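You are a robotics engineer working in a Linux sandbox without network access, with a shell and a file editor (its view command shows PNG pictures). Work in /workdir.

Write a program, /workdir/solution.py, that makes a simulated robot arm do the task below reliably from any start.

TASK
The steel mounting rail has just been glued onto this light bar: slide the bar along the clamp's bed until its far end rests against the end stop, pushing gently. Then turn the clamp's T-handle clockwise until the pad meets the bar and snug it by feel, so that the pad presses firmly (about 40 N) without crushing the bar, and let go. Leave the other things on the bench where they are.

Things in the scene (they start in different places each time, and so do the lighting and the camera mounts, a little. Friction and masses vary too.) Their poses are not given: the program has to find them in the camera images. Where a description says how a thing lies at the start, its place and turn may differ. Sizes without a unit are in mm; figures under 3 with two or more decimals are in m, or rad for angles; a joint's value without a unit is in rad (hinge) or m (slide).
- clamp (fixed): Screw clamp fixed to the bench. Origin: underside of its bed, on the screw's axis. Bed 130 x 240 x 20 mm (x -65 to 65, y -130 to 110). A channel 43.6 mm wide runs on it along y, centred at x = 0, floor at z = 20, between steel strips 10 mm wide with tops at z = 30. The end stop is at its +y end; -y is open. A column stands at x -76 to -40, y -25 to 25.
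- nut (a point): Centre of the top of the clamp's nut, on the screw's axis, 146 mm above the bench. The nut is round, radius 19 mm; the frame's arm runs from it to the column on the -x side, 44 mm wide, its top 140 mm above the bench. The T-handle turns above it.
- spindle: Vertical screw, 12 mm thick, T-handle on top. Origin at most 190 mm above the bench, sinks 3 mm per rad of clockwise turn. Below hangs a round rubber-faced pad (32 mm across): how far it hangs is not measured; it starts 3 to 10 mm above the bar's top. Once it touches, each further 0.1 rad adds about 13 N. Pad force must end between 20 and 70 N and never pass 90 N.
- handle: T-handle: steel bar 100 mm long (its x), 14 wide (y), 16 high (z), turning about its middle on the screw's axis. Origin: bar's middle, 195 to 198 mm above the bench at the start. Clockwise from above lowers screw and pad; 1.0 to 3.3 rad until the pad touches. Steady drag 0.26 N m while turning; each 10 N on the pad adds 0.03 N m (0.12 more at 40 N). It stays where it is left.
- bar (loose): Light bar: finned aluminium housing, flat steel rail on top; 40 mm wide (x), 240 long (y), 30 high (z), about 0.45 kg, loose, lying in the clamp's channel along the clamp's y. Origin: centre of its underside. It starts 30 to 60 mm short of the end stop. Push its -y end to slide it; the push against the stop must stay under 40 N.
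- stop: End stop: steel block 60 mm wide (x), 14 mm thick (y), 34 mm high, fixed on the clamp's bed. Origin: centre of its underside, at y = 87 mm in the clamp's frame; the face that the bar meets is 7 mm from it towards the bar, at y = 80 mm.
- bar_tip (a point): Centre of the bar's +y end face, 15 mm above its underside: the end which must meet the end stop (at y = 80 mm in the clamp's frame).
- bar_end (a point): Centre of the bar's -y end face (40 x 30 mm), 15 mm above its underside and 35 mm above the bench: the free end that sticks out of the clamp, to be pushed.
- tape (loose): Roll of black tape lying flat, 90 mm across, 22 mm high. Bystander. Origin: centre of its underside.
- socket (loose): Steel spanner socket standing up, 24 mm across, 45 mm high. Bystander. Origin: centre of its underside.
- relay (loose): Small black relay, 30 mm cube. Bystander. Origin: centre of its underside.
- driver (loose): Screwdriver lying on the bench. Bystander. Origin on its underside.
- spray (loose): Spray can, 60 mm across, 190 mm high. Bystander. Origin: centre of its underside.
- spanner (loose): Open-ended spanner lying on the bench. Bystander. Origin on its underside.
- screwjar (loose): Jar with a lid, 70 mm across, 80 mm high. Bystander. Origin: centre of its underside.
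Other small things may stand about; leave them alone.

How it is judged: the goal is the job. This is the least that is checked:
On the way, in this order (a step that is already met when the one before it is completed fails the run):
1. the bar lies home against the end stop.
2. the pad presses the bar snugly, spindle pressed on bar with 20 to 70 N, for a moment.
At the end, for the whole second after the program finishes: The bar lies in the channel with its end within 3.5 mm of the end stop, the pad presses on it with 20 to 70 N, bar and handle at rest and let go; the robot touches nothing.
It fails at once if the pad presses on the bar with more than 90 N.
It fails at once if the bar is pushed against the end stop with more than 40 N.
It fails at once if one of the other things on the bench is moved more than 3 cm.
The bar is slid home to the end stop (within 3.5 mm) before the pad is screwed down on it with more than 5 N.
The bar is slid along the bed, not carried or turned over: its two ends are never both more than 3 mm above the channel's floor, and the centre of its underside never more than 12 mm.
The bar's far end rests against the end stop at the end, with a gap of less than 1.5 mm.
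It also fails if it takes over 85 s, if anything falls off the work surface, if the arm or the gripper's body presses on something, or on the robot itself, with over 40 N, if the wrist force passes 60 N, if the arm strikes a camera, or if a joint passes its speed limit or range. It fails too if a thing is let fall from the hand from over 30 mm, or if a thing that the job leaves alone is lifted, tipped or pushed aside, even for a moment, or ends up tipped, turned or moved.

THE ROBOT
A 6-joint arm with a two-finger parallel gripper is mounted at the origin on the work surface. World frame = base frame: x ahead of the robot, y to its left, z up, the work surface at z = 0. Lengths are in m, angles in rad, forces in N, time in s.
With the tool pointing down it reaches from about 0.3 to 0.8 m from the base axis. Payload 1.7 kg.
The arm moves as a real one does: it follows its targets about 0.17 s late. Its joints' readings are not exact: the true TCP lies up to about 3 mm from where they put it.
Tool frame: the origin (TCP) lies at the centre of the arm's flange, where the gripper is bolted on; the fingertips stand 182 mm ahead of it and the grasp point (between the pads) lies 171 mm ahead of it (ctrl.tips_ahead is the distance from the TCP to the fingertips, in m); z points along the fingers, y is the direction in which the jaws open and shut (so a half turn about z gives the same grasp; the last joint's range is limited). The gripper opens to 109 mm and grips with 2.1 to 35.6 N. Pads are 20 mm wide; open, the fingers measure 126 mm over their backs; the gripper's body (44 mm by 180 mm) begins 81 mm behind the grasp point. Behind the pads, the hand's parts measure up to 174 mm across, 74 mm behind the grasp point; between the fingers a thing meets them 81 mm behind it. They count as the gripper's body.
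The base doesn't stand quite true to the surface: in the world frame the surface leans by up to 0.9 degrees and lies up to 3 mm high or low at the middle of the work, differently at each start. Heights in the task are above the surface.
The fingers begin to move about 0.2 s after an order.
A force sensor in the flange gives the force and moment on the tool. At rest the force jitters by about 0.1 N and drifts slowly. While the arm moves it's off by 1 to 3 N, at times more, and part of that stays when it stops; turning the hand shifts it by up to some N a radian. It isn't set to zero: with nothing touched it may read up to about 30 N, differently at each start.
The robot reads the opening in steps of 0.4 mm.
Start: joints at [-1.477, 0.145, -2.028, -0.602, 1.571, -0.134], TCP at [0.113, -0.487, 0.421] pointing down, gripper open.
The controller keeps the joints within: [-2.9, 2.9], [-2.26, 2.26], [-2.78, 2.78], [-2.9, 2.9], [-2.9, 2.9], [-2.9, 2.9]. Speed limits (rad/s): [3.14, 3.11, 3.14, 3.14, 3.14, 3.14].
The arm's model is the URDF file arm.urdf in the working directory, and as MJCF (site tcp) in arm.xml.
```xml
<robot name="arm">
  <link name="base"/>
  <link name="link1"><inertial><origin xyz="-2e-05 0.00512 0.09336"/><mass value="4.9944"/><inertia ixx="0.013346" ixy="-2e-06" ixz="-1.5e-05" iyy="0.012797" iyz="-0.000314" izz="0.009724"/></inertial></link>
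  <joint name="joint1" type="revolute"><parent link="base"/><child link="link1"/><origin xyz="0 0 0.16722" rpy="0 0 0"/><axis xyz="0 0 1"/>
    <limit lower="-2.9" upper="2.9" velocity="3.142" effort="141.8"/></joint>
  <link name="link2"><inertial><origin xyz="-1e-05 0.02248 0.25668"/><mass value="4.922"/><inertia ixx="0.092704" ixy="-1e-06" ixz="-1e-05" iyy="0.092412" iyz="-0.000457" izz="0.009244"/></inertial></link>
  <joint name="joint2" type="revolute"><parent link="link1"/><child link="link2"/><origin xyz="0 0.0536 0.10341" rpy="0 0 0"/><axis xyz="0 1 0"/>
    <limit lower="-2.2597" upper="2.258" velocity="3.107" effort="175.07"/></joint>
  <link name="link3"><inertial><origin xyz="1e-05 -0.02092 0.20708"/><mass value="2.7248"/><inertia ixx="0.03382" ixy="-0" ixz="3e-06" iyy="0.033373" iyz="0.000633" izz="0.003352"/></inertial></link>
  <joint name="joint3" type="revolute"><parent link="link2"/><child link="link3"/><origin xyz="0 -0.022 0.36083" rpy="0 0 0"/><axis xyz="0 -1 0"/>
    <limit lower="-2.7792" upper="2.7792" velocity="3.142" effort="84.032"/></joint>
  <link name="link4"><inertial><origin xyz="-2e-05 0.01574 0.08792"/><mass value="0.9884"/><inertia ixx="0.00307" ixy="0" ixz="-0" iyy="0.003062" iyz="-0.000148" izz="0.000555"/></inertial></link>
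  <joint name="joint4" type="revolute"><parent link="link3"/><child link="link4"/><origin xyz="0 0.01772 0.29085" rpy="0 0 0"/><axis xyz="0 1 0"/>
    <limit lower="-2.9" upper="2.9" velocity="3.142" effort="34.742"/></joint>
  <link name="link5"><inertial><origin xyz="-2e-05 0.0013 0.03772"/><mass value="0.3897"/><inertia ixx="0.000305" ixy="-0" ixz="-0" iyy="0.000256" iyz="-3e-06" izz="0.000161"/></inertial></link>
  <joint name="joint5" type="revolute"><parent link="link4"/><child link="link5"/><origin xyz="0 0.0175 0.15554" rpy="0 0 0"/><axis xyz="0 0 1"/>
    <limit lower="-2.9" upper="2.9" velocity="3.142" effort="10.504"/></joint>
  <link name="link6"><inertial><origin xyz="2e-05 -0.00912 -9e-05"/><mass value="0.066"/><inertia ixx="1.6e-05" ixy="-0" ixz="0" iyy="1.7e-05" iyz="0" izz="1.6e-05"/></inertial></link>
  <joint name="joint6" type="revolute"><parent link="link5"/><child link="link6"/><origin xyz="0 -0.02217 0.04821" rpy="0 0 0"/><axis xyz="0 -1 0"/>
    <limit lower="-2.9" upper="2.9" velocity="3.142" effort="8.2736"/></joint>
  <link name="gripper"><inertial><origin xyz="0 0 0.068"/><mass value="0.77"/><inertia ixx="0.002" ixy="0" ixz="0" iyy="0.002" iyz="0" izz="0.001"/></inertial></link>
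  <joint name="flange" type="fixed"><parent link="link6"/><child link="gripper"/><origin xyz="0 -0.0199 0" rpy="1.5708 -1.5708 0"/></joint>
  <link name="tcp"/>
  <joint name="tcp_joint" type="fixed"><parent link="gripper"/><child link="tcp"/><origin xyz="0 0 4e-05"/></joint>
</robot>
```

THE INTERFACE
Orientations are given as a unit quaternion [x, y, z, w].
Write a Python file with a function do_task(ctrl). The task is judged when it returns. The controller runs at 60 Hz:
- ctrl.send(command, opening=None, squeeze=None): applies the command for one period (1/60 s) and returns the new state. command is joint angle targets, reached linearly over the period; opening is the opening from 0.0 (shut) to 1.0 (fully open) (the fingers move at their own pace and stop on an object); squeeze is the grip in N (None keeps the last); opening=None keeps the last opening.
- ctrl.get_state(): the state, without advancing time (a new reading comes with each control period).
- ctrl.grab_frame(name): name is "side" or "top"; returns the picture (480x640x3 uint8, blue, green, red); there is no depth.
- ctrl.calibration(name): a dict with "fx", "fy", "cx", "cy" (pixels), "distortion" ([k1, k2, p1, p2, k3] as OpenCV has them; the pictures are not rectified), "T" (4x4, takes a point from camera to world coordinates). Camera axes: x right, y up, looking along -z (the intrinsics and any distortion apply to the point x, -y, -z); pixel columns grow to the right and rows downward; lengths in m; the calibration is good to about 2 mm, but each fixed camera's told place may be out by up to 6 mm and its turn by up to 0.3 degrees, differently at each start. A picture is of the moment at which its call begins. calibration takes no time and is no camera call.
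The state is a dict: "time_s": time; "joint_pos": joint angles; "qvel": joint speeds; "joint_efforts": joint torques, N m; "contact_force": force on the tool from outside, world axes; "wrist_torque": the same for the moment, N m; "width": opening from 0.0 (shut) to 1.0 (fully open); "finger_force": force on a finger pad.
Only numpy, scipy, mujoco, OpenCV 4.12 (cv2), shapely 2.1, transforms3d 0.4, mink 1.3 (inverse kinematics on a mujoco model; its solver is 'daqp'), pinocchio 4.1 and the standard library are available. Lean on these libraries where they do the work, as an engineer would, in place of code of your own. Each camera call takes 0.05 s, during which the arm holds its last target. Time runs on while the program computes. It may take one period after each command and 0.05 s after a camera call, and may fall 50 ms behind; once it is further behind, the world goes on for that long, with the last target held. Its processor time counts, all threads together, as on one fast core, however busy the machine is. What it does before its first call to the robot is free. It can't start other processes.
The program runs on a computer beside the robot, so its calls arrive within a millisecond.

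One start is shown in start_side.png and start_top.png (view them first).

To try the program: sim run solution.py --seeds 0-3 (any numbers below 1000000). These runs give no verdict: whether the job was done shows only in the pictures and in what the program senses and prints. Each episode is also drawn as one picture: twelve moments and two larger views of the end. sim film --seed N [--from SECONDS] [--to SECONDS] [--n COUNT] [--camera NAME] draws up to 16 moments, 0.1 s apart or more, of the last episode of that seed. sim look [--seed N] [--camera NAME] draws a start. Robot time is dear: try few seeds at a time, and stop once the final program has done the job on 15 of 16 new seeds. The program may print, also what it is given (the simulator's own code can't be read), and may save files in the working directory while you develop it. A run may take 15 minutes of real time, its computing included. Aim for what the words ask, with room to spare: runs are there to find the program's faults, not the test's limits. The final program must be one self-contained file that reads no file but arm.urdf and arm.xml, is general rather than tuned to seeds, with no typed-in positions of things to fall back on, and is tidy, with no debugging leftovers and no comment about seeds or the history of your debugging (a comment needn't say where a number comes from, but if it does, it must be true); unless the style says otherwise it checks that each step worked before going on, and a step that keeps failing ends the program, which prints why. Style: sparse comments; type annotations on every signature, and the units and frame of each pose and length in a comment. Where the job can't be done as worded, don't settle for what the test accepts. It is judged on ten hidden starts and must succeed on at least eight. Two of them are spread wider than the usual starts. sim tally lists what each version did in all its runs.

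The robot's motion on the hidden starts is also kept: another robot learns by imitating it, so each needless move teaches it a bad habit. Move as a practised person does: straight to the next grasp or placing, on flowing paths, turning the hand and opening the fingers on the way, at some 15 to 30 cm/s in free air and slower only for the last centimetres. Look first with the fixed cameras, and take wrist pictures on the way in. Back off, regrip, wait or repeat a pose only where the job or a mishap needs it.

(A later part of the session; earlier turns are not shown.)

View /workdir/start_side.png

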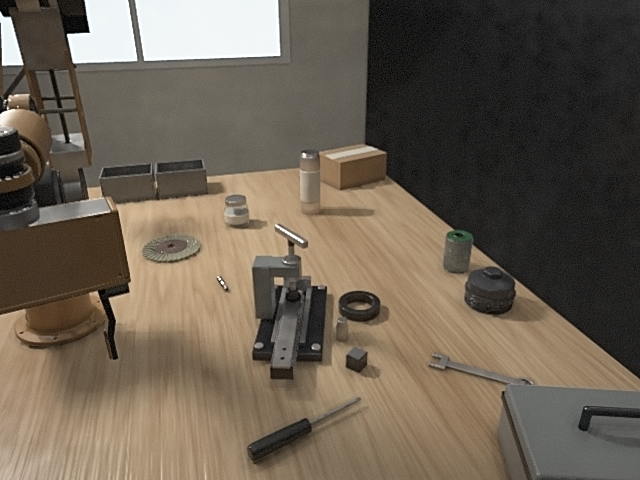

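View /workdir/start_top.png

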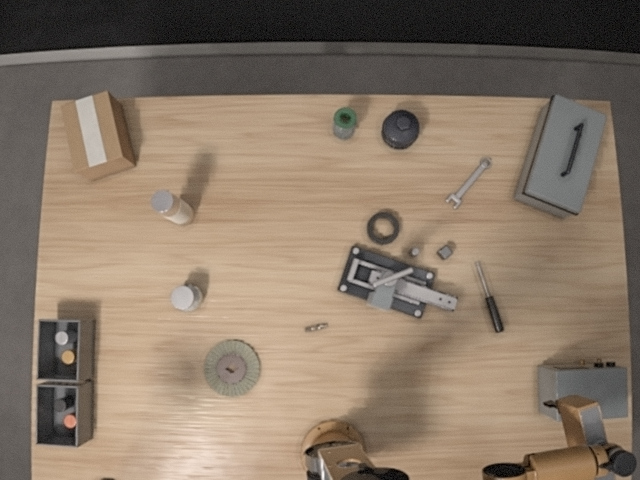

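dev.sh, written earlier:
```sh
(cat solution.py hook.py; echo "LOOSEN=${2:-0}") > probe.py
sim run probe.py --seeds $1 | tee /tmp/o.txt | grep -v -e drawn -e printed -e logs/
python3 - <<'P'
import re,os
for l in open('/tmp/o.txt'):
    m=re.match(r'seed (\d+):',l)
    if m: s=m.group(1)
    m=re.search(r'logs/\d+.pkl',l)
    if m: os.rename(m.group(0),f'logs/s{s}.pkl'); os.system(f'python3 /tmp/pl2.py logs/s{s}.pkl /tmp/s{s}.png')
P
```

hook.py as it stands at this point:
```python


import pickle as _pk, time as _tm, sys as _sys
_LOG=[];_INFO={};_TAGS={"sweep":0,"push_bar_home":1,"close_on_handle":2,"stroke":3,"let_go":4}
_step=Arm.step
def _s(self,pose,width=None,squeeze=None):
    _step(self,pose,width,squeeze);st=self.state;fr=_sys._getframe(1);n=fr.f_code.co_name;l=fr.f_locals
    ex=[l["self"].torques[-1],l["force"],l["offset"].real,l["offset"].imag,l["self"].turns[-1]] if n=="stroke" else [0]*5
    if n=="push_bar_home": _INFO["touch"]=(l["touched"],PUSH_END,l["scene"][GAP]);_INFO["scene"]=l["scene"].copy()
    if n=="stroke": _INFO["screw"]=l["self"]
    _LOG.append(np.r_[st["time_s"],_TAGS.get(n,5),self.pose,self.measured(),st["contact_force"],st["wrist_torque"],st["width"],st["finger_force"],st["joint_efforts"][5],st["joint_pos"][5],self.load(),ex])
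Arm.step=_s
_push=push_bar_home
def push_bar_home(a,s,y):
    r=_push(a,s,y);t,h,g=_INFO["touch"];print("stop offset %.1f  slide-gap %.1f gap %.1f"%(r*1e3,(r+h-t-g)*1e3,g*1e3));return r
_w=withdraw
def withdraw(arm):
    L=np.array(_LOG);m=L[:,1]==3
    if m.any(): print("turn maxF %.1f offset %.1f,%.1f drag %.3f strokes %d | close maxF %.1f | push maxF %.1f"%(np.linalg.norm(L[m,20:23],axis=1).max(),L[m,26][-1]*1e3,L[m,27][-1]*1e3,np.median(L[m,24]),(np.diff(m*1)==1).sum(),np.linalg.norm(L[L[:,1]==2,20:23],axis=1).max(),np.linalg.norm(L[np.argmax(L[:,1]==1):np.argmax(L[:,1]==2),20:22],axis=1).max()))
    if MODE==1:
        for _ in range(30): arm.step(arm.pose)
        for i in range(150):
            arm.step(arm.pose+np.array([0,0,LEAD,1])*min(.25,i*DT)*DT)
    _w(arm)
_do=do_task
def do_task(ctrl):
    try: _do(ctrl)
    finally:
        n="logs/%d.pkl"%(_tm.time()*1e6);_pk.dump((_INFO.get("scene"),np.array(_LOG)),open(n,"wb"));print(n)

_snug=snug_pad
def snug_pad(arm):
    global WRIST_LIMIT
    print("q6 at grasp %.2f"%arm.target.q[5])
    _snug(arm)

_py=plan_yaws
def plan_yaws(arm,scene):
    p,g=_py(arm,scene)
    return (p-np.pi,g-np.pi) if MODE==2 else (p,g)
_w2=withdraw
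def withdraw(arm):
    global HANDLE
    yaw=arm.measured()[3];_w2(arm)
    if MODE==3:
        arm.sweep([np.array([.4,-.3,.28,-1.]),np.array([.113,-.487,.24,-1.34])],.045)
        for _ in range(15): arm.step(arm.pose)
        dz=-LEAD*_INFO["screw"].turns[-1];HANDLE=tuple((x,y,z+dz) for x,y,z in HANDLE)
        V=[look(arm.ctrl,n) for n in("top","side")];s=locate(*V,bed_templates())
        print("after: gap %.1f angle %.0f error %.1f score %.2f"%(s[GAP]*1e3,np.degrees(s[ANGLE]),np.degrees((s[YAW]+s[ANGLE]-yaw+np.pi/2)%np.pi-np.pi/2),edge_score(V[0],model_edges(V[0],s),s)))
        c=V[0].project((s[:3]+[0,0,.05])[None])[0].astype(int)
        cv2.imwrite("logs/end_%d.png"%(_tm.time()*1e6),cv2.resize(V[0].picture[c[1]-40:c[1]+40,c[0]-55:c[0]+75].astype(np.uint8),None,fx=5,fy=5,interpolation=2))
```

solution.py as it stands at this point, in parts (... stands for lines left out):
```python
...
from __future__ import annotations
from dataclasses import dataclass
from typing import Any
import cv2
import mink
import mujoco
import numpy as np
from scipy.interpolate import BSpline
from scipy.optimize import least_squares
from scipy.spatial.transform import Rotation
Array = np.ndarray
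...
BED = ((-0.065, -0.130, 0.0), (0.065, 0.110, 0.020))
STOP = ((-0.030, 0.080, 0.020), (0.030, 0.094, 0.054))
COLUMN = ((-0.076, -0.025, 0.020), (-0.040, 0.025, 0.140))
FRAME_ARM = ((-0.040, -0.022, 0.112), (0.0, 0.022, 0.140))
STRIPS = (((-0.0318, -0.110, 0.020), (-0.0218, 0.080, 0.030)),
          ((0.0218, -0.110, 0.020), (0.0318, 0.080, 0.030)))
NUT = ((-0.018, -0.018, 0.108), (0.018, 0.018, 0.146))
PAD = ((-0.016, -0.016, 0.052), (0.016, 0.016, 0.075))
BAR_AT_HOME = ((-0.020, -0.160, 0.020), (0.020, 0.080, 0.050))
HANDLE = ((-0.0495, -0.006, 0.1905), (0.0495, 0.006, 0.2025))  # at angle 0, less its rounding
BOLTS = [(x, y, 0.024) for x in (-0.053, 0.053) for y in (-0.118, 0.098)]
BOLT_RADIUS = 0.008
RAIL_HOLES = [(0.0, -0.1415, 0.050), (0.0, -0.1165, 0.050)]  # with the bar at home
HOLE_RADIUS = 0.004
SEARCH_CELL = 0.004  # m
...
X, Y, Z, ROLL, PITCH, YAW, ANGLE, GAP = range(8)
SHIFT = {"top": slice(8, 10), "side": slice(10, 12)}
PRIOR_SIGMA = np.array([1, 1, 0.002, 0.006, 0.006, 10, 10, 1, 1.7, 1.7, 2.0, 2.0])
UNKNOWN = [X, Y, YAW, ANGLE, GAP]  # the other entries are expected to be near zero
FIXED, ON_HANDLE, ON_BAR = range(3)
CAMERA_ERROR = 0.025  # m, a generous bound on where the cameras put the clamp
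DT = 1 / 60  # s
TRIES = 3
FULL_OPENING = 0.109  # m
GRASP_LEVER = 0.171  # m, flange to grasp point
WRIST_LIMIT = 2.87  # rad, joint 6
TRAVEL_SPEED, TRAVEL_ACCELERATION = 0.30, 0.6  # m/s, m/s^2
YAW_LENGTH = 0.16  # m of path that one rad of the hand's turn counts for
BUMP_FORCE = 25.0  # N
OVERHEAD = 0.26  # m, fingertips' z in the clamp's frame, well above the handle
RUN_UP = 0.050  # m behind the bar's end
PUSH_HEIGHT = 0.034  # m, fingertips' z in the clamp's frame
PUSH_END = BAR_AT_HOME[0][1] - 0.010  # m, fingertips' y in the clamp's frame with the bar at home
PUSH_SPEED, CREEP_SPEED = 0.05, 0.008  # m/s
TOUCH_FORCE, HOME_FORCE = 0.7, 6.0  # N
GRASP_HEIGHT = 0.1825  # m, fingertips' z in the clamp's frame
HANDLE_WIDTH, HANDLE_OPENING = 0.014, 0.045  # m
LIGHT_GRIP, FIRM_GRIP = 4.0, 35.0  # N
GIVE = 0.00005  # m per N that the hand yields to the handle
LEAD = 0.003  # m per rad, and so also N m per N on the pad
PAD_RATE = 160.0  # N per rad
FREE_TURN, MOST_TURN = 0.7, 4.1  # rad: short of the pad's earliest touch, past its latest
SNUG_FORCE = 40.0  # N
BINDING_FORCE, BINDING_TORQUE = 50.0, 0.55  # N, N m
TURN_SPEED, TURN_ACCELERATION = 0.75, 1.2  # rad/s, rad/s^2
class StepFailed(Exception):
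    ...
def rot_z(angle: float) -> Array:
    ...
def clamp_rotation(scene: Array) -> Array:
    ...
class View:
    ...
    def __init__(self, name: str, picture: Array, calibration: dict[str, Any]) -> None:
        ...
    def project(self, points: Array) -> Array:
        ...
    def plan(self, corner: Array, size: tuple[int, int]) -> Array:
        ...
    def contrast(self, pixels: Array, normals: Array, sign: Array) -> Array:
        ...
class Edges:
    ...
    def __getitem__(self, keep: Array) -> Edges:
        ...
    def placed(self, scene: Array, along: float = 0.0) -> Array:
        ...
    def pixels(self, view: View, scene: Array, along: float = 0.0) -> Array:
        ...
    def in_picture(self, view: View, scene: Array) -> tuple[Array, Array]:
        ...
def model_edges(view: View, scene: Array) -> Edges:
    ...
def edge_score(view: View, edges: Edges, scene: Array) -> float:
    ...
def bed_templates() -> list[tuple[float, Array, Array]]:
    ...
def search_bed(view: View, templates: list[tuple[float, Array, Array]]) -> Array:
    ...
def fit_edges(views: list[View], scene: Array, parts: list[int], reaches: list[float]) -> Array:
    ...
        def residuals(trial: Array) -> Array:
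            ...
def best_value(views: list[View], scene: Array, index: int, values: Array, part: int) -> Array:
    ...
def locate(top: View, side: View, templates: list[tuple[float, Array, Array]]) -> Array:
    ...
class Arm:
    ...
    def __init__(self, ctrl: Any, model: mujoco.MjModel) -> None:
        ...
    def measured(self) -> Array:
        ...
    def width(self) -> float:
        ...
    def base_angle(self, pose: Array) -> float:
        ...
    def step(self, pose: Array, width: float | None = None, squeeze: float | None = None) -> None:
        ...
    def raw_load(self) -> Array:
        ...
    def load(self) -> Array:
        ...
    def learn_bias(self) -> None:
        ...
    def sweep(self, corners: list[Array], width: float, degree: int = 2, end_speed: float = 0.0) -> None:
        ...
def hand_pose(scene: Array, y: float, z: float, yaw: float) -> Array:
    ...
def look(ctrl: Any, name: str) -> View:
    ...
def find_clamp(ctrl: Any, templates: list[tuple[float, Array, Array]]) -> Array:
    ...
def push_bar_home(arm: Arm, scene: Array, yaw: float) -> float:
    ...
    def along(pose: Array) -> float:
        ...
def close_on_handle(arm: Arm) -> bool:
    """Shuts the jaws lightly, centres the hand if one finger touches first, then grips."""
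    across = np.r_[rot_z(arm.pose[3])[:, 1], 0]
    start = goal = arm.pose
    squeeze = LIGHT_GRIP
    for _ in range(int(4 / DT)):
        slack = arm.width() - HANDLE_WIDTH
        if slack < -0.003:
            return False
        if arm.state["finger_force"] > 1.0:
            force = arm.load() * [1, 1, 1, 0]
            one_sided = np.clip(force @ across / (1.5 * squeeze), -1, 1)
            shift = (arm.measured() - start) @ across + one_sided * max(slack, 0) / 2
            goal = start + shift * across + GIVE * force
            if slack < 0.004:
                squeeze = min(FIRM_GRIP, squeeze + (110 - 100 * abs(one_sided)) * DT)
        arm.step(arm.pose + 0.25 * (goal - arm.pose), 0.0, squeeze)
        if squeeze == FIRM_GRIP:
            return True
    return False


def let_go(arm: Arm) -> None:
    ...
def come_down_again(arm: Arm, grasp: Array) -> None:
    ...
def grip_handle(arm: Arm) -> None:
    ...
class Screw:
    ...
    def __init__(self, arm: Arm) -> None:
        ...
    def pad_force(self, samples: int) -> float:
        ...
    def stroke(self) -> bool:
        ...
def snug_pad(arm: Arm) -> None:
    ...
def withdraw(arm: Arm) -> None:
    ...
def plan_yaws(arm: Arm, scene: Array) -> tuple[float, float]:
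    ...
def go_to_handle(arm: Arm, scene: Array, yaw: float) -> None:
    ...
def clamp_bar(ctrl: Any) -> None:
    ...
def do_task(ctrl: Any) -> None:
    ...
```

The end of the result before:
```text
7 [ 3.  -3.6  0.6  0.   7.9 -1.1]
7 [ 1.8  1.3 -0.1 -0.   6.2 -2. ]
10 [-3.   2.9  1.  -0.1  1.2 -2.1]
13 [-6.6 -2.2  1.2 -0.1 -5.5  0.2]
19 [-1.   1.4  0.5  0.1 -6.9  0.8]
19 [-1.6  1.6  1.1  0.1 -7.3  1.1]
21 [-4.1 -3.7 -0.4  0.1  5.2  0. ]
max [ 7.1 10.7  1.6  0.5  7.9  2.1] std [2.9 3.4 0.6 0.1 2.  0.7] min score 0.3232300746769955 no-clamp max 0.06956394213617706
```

```bash
cd /workdir; python3 - <<'E'
s=open('solution.py').read()
a="            if slack < 0.004:\n"
assert s.count(a)==1
s=s.replace(a,"            # With both fingers bearing, slack only means that the handle lies askew in the jaws.\n            if slack < 0.008 - 0.004 * abs(one_sided):\n")
open('solution.py','w').write(s)
h=open('hook.py').read()
h=h.replace("    p,g=_py(arm,scene)\n","    if abs(MODE)>5: scene[ANGLE]+=np.radians(MODE)\n    p,g=_py(arm,scene)\n")
open('hook.py','w').write(h)
E
bash dev.sh 105-105 11; bash dev.sh 104-104 -11
```

View /tmp/s104.png

```text
seed 105: ran (15.58 s, 0.33 s of it while the program computed)
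  peaks (forces smoothed over 0.04 s; joint_speed as a share of its limit): {'wrist_N': 20.51, 'joint_speed': 0.36}
    stop offset -8.8  slide-gap -1.1 gap 54.4
    q6 at grasp -2.54
    Pad snug at about 44 N after 2.44 rad.
    turn maxF 23.4 offset -4.0,-0.2 drag 0.261 strokes 1 | close maxF 13.6 | push maxF 7.9
1 run
seed 104: ran (15.5 s, 0.3 s of it while the program computed)
  peaks (forces smoothed over 0.04 s; joint_speed as a share of its limit): {'wrist_N': 16.06, 'joint_speed': 0.32}
    stop offset -3.5  slide-gap -0.2 gap 37.1
    q6 at grasp -2.45
    Pad snug at about 39 N after 2.76 rad.
    turn maxF 17.7 offset 6.0,1.2 drag 0.245 strokes 1 | close maxF 17.3 | push maxF 8.4
1 run
```

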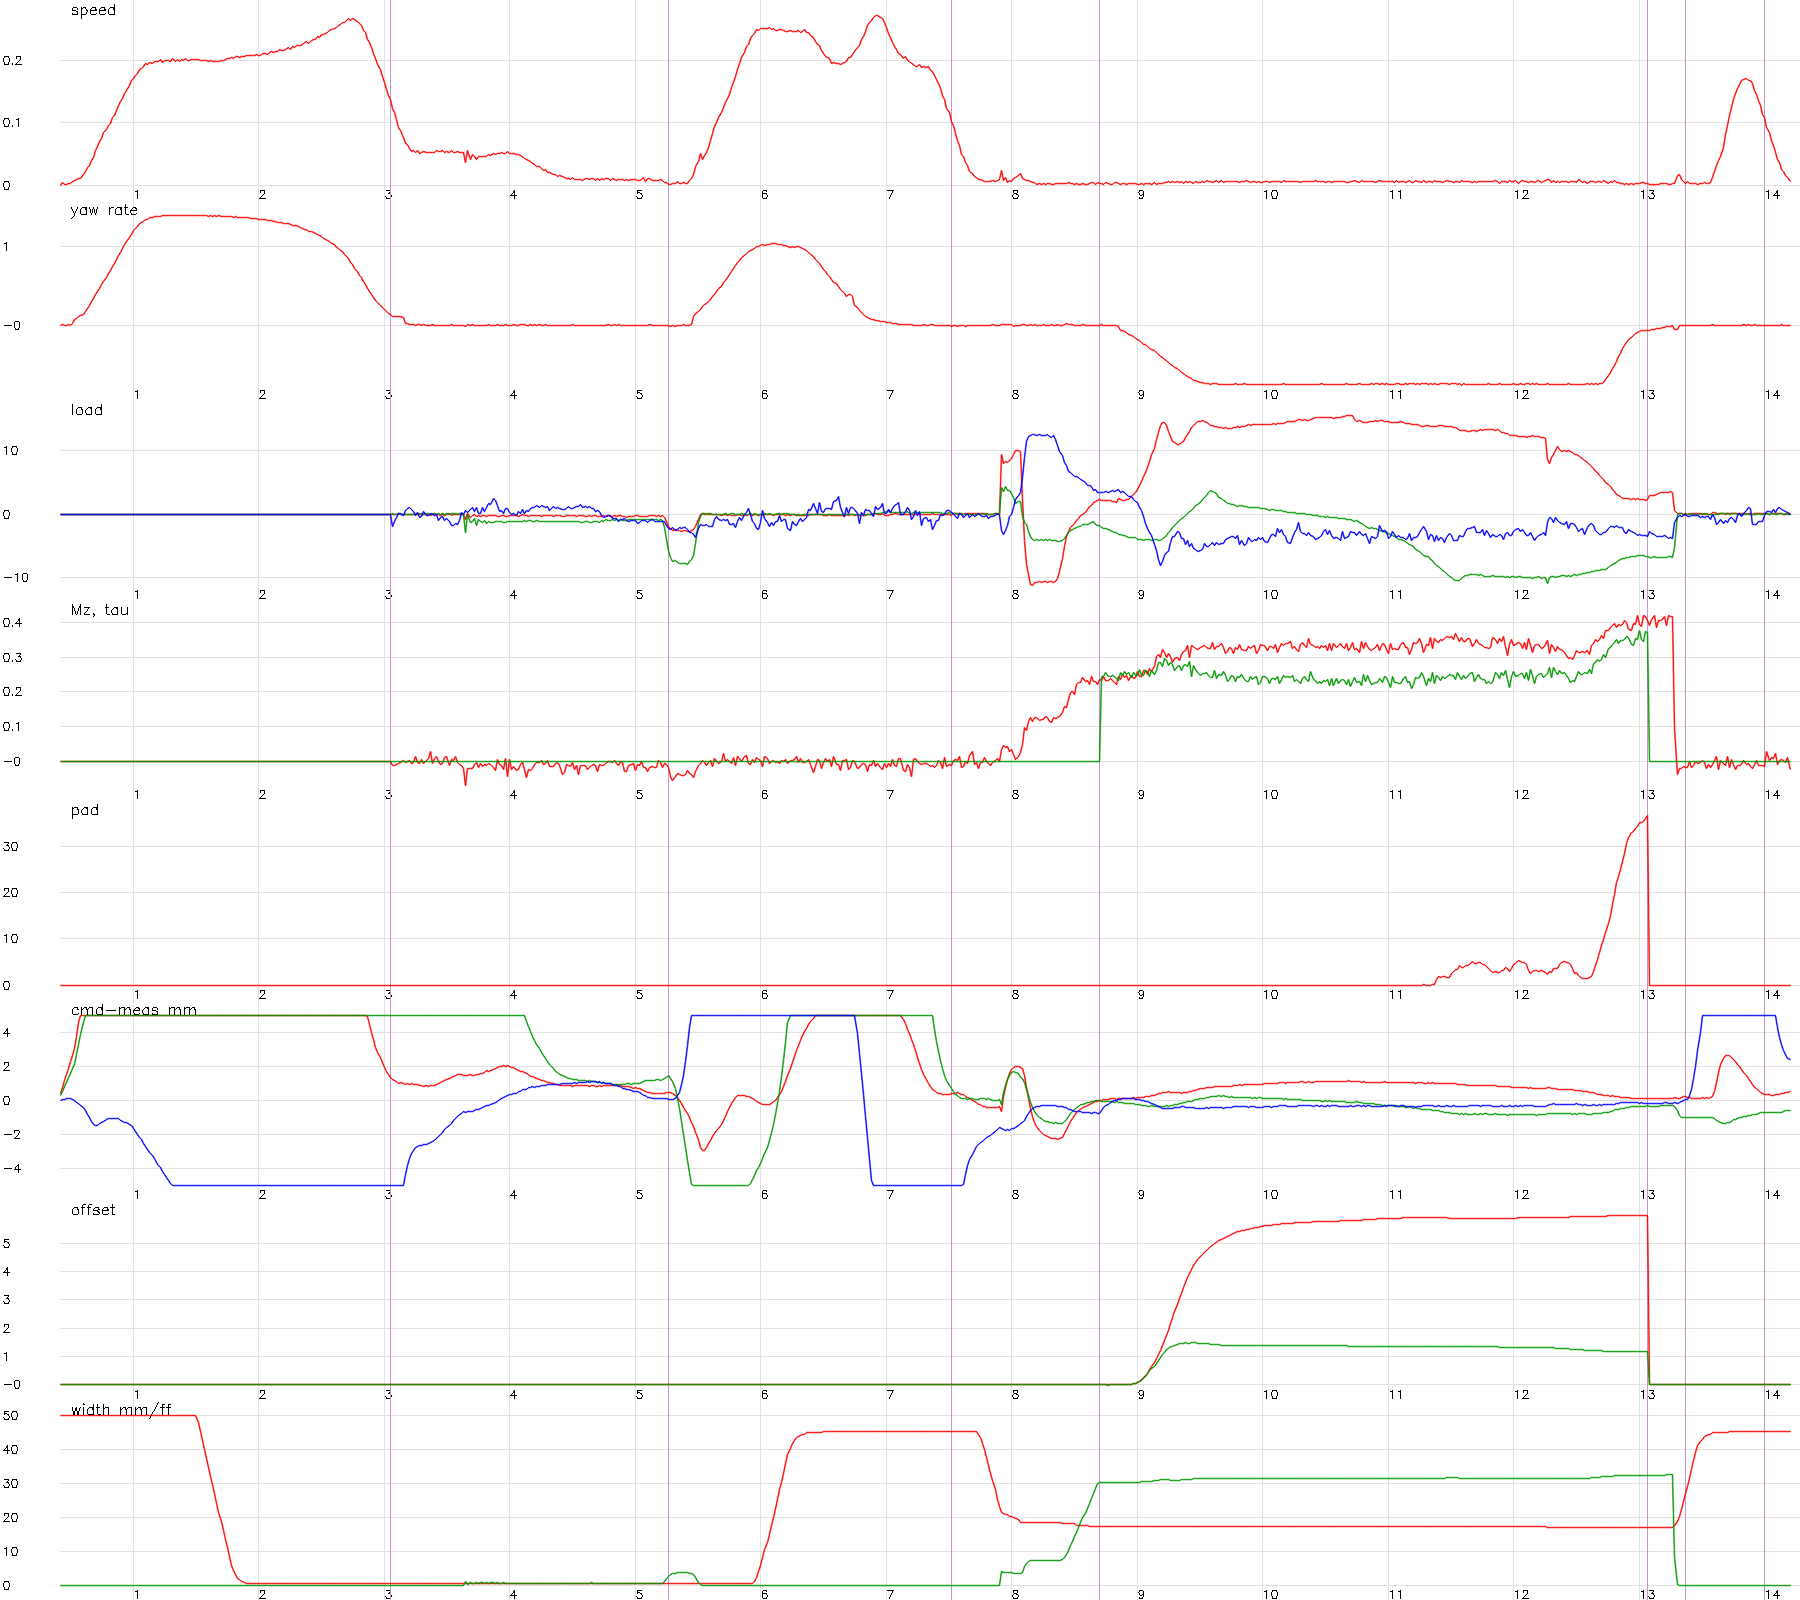

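```bash
cd /workdir; sim run solution.py --seeds 2000-2007
```

```text
seed 2000: ran (16.67 s, 0.38 s of it while the program computed)
  peaks (forces smoothed over 0.04 s; joint_speed as a share of its limit): {'wrist_N': 6.89, 'joint_speed': 0.37}
  printed:
    Pad snug at about 39 N after 2.91 rad.
seed 2001: ran (16.44 s, 0.41 s of it while the program computed)
  peaks (forces smoothed over 0.04 s; joint_speed as a share of its limit): {'wrist_N': 22.53, 'joint_speed': 0.27}
  printed:
    Pad snug at about 38 N after 2.56 rad.
seed 2002: ran (15.98 s, 0.37 s of it while the program computed)
  peaks (forces smoothed over 0.04 s; joint_speed as a share of its limit): {'wrist_N': 13.56, 'joint_speed': 0.39}
  printed:
    Pad snug at about 40 N after 3.02 rad.
seed 2003: ran (14.88 s, 0.42 s of it while the program computed)
  peaks (forces smoothed over 0.04 s; joint_speed as a share of its limit): {'wrist_N': 12.12, 'joint_speed': 0.4}
  printed:
    Pad snug at about 38 N after 2.14 rad.
seed 2004: ran (20.36 s, 0.44 s of it while the program computed)
  peaks (forces smoothed over 0.04 s; joint_speed as a share of its limit): {'wrist_N': 18.51, 'joint_speed': 0.59}
  printed:
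    Pad snug at about 41 N after 2.99 rad.
seed 2005: ran (20.33 s, 0.4 s of it while the program computed)
  peaks (forces smoothed over 0.04 s; joint_speed as a share of its limit): {'wrist_N': 14.12, 'joint_speed': 0.59}
  printed:
    Pad snug at about 41 N after 3.27 rad.
seed 2006: ran (15.92 s, 0.39 s of it while the program computed)
  peaks (forces smoothed over 0.04 s; joint_speed as a share of its limit): {'wrist_N': 23.5, 'joint_speed': 0.3}
  printed:
    Pad snug at about 41 N after 2.58 rad.
seed 2007: ran (16.31 s, 0.36 s of it while the program computed)
  peaks (forces smoothed over 0.04 s; joint_speed as a share of its limit): {'wrist_N': 16.12, 'joint_speed': 0.31}
  printed:
    Pad snug at about 42 N after 2.60 rad.
seed 2000 drawn, picture: /workdir/pics/film_60_2000.png
seed 2001 drawn, picture: /workdir/pics/film_60_2001.png
seed 2002 drawn, picture: /workdir/pics/film_60_2002.png
seed 2003 drawn, picture: /workdir/pics/film_60_2003.png
seed 2004 drawn, picture: /workdir/pics/film_60_2004.png
seed 2005 drawn, picture: /workdir/pics/film_60_2005.png
seed 2006 drawn, picture: /workdir/pics/film_60_2006.png
seed 2007 drawn, picture: /workdir/pics/film_60_2007.png
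8 run
```

View /workdir/pics/film_60_2004.png

```bash
cd /workdir; sim film --seed 2005 --from 2 --to 8 --n 12 --camera top
```

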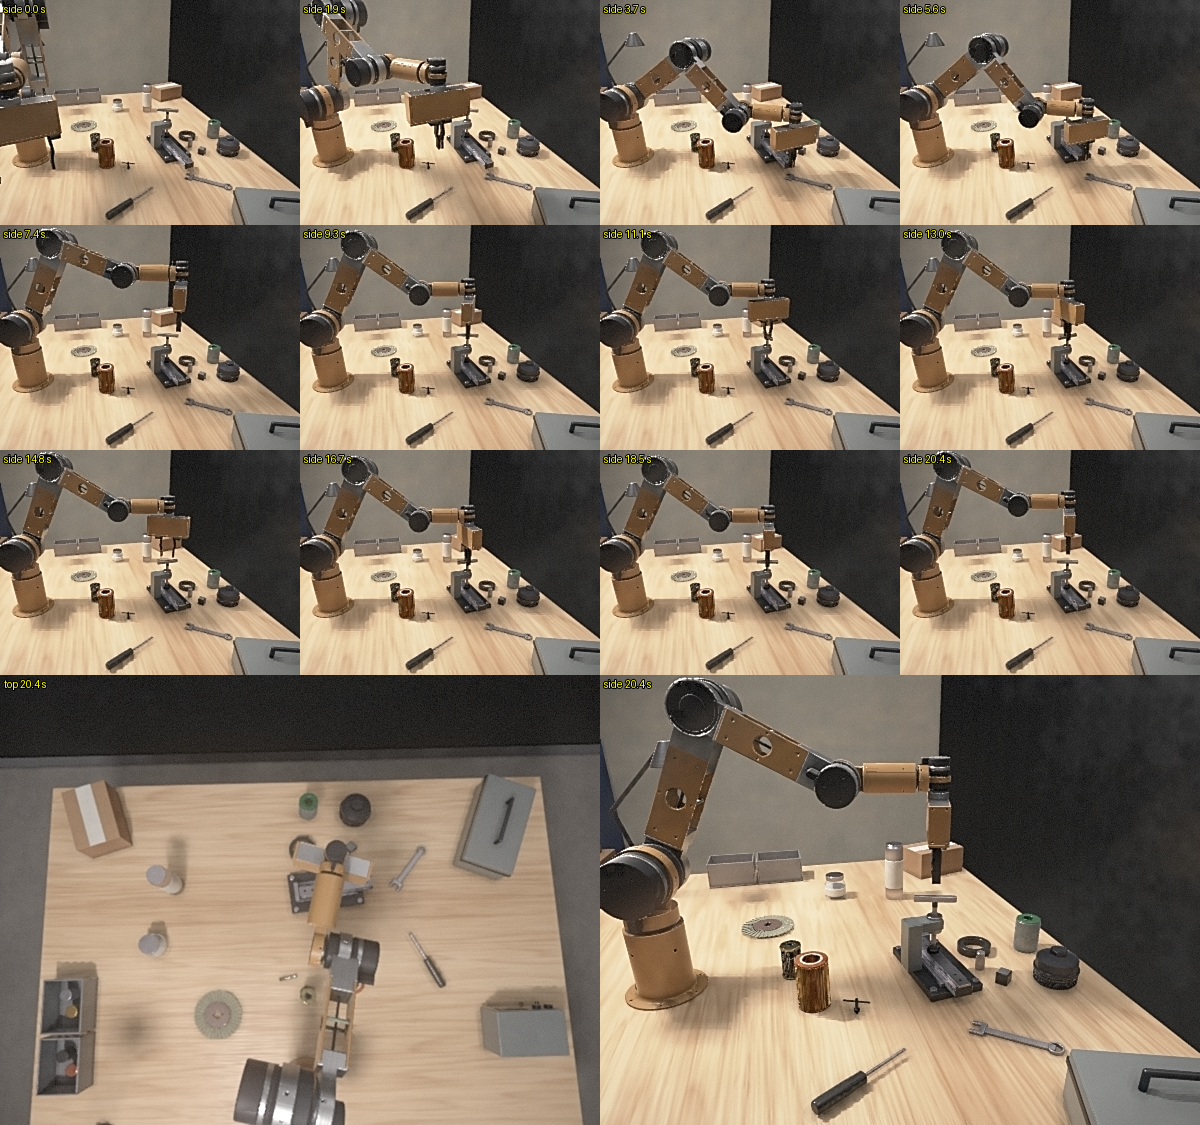

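```text
picture: /workdir/pics/part_0_2005.png
```

View /workdir/pics/part_0_2005.png

```bash
cd /workdir; sim run solution.py --seeds 2008-2015 | grep -v -e drawn -e printed; python3 -c "
import cv2,glob,numpy as np
I=[]
for s in range(2000,2016):
    im=cv2.imread(sorted(glob.glob(f'pics/film_*_{s}.png'))[-1]);a=cv2.resize(im[:225,:300],(600,450))[130:420,130:500];b=im[675:,600:][130:420,130:500]
    I.append(cv2.resize(np.hstack([a,b]),None,fx=.68,fy=.68,interpolation=3))
cv2.imwrite('/tmp/a.png',np.vstack([np.hstack(I[i:i+4]) for i in range(0,16,4)]))"
```

View /tmp/a.png

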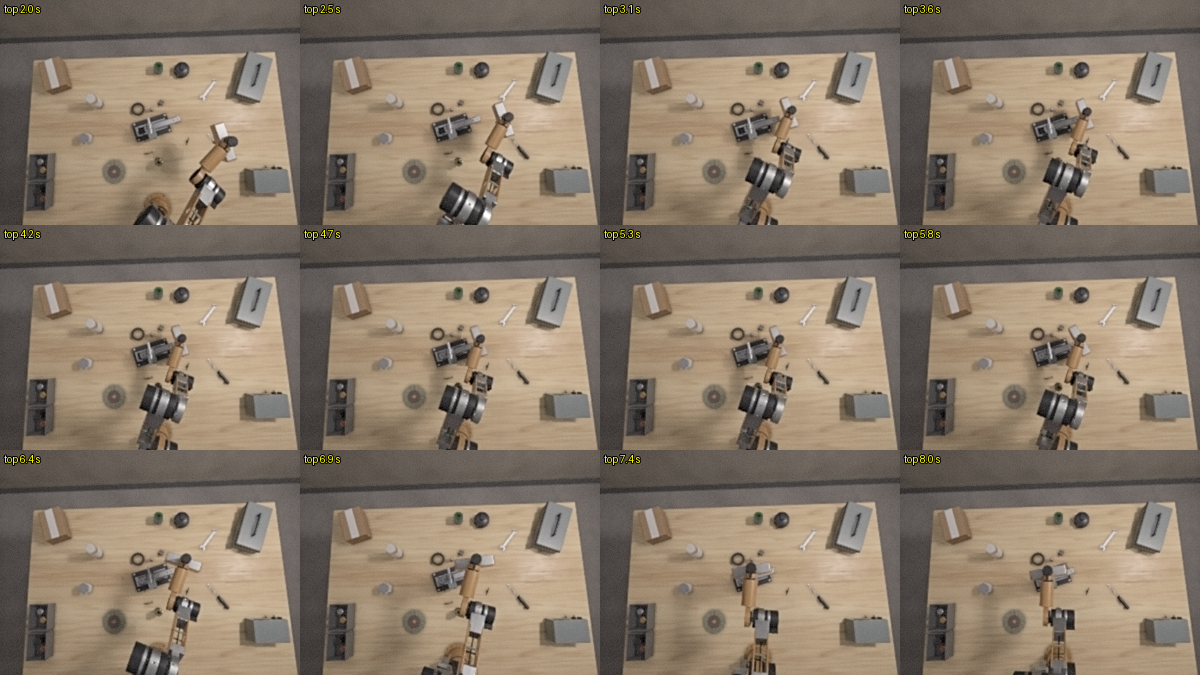

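```text
seed 2008: ran (15.48 s, 0.37 s of it while the program computed)
  peaks (forces smoothed over 0.04 s; joint_speed as a share of its limit): {'wrist_N': 13.7, 'joint_speed': 0.41}
    Pad snug at about 42 N after 2.51 rad.
seed 2009: ran (15.0 s, 0.35 s of it while the program computed)
  peaks (forces smoothed over 0.04 s; joint_speed as a share of its limit): {'wrist_N': 17.68, 'joint_speed': 0.42}
    Pad snug at about 43 N after 2.22 rad.
seed 2010: ran (14.72 s, 0.35 s of it while the program computed)
  peaks (forces smoothed over 0.04 s; joint_speed as a share of its limit): {'wrist_N': 16.01, 'joint_speed': 0.42}
    Pad snug at about 42 N after 2.55 rad.
seed 2011: ran (13.74 s, 0.42 s of it while the program computed)
  peaks (forces smoothed over 0.04 s; joint_speed as a share of its limit): {'wrist_N': 12.42, 'joint_speed': 0.27}
    Pad snug at about 41 N after 1.37 rad.
seed 2012: ran (14.07 s, 0.32 s of it while the program computed)
  peaks (forces smoothed over 0.04 s; joint_speed as a share of its limit): {'wrist_N': 13.63, 'joint_speed': 0.34}
    Pad snug at about 38 N after 2.14 rad.
seed 2013: ran (15.47 s, 0.41 s of it while the program computed)
  peaks (forces smoothed over 0.04 s; joint_speed as a share of its limit): {'wrist_N': 14.42, 'joint_speed': 0.35}
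    Pad snug at about 40 N after 2.33 rad.
seed 2014: ran (15.32 s, 0.37 s of it while the program computed)
  peaks (forces smoothed over 0.04 s; joint_speed as a share of its limit): {'wrist_N': 13.85, 'joint_speed': 0.27}
    Pad snug at about 38 N after 2.20 rad.
seed 2015: ran (15.37 s, 0.37 s of it while the program computed)
  peaks (forces smoothed over 0.04 s; joint_speed as a share of its limit): {'wrist_N': 21.08, 'joint_speed': 0.34}
    Pad snug at about 40 N after 1.98 rad.
8 run
```

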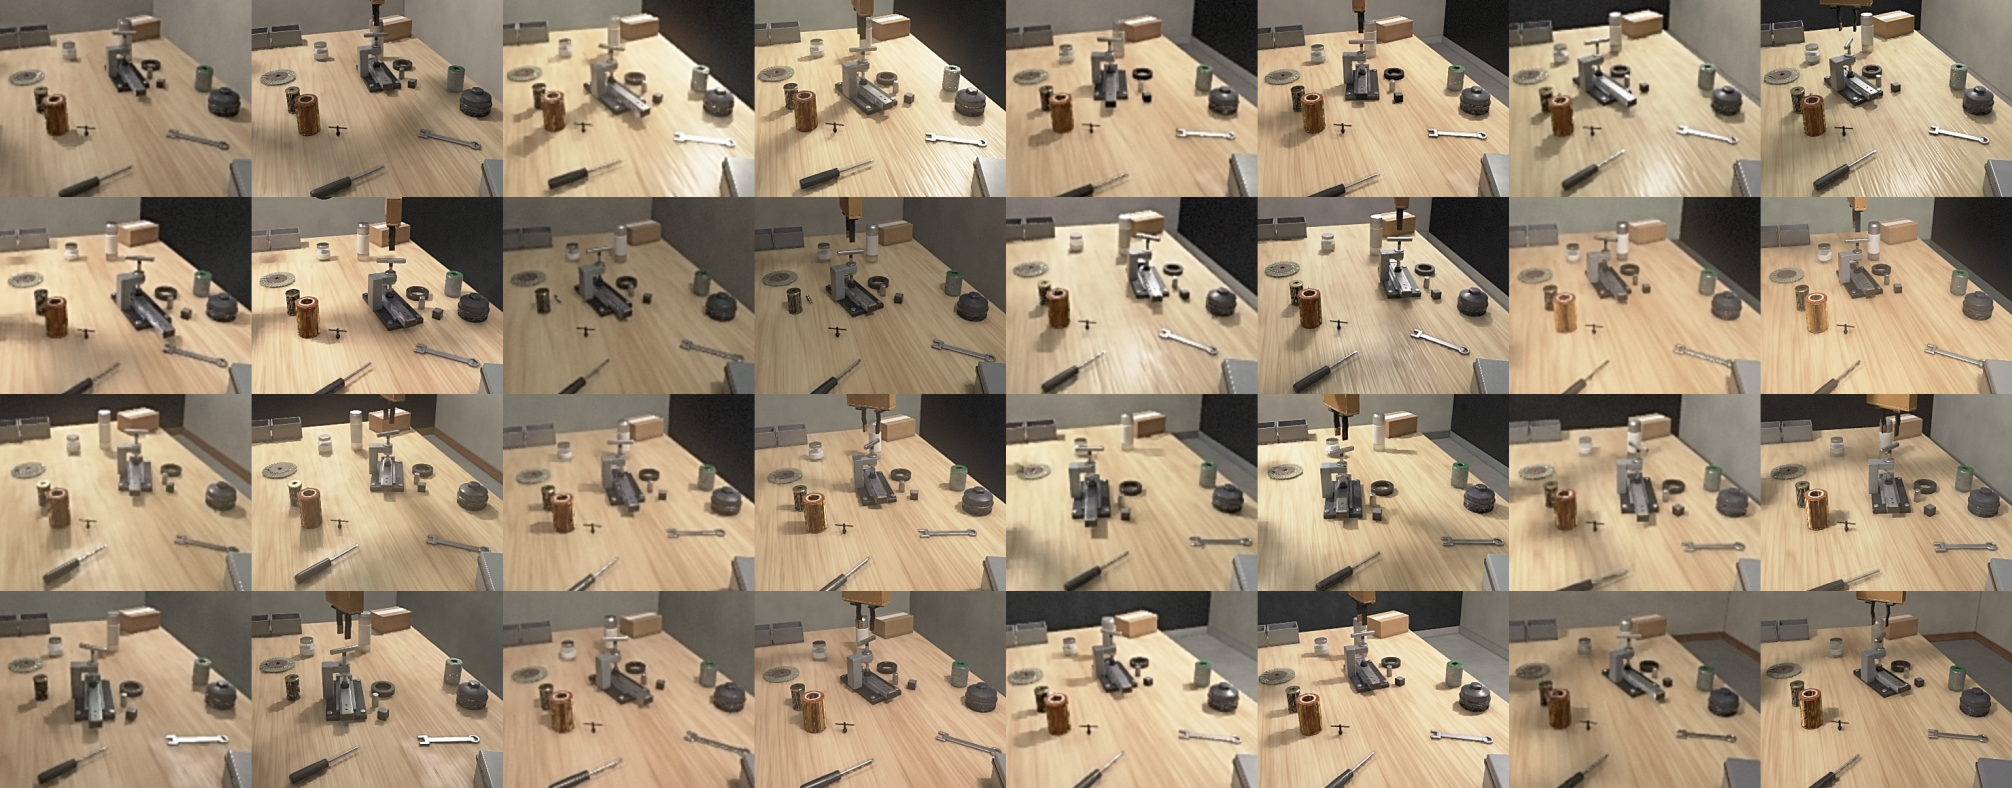

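```bash
cd /workdir; sim tally | tail -30; rm -rf data logs probe.py hook.py dev.sh mot0.py vis.py capture.py __pycache__; ls; grep -n -i -E "seed|debug|pickle|open\(" solution.py; wc -l solution.py
```

```text
versions 1-2: 26 runs
version 3, probe.py: 2 runs, on seeds 0-1; peak wrist force 60 N, highest fall 0 mm, largest shift of a thing to be left alone 0 mm
version 4, probe.py: 2 runs, on seeds 0-1; peak wrist force 63 N, highest fall 0 mm, largest shift of a thing to be left alone 0 mm
version 5, probe.py: 2 runs, on seeds 0-1; peak wrist force 43 N, highest fall 0 mm, largest shift of a thing to be left alone 0 mm
version 6, probe.py: 5 runs, on seeds 0,7-8,20,22; peak wrist force 24 N, highest fall 0 mm, largest shift of a thing to be left alone 0 mm
version 7, probe.py: 1 runs, on seeds 7; peak wrist force 17 N, highest fall 0 mm, largest shift of a thing to be left alone 0 mm
version 8, probe.py: 1 runs, on seeds 8; peak wrist force 12 N, highest fall 0 mm, largest shift of a thing to be left alone 0 mm
version 9, probe.py: 2 runs, on seeds 0,7; peak wrist force 25 N, highest fall 0 mm, largest shift of a thing to be left alone 0 mm
version 10, probe.py: 6 runs, on seeds 100-105; peak wrist force 34 N, highest fall 0 mm, largest shift of a thing to be left alone 0 mm
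version 11, probe.py: 3 runs, on seeds 0,101,105; peak wrist force 20 N, highest fall 0 mm, largest shift of a thing to be left alone 0 mm
version 12, probe.py: 1 runs, on seeds 105; peak wrist force 20 N, highest fall 0 mm, largest shift of a thing to be left alone 0 mm
version 13, probe.py: 1 runs, on seeds 104; peak wrist force 16 N, highest fall 0 mm, largest shift of a thing to be left alone 0 mm
version 14, solution.py as it stands: 16 runs, on seeds 2000-2015; peak wrist force 24 N, highest fall 0 mm, largest shift of a thing to be left alone 0 mm
arm.urdf
arm.xml
pics
solution.py
start_side.png
start_top.png
599 solution.py
```

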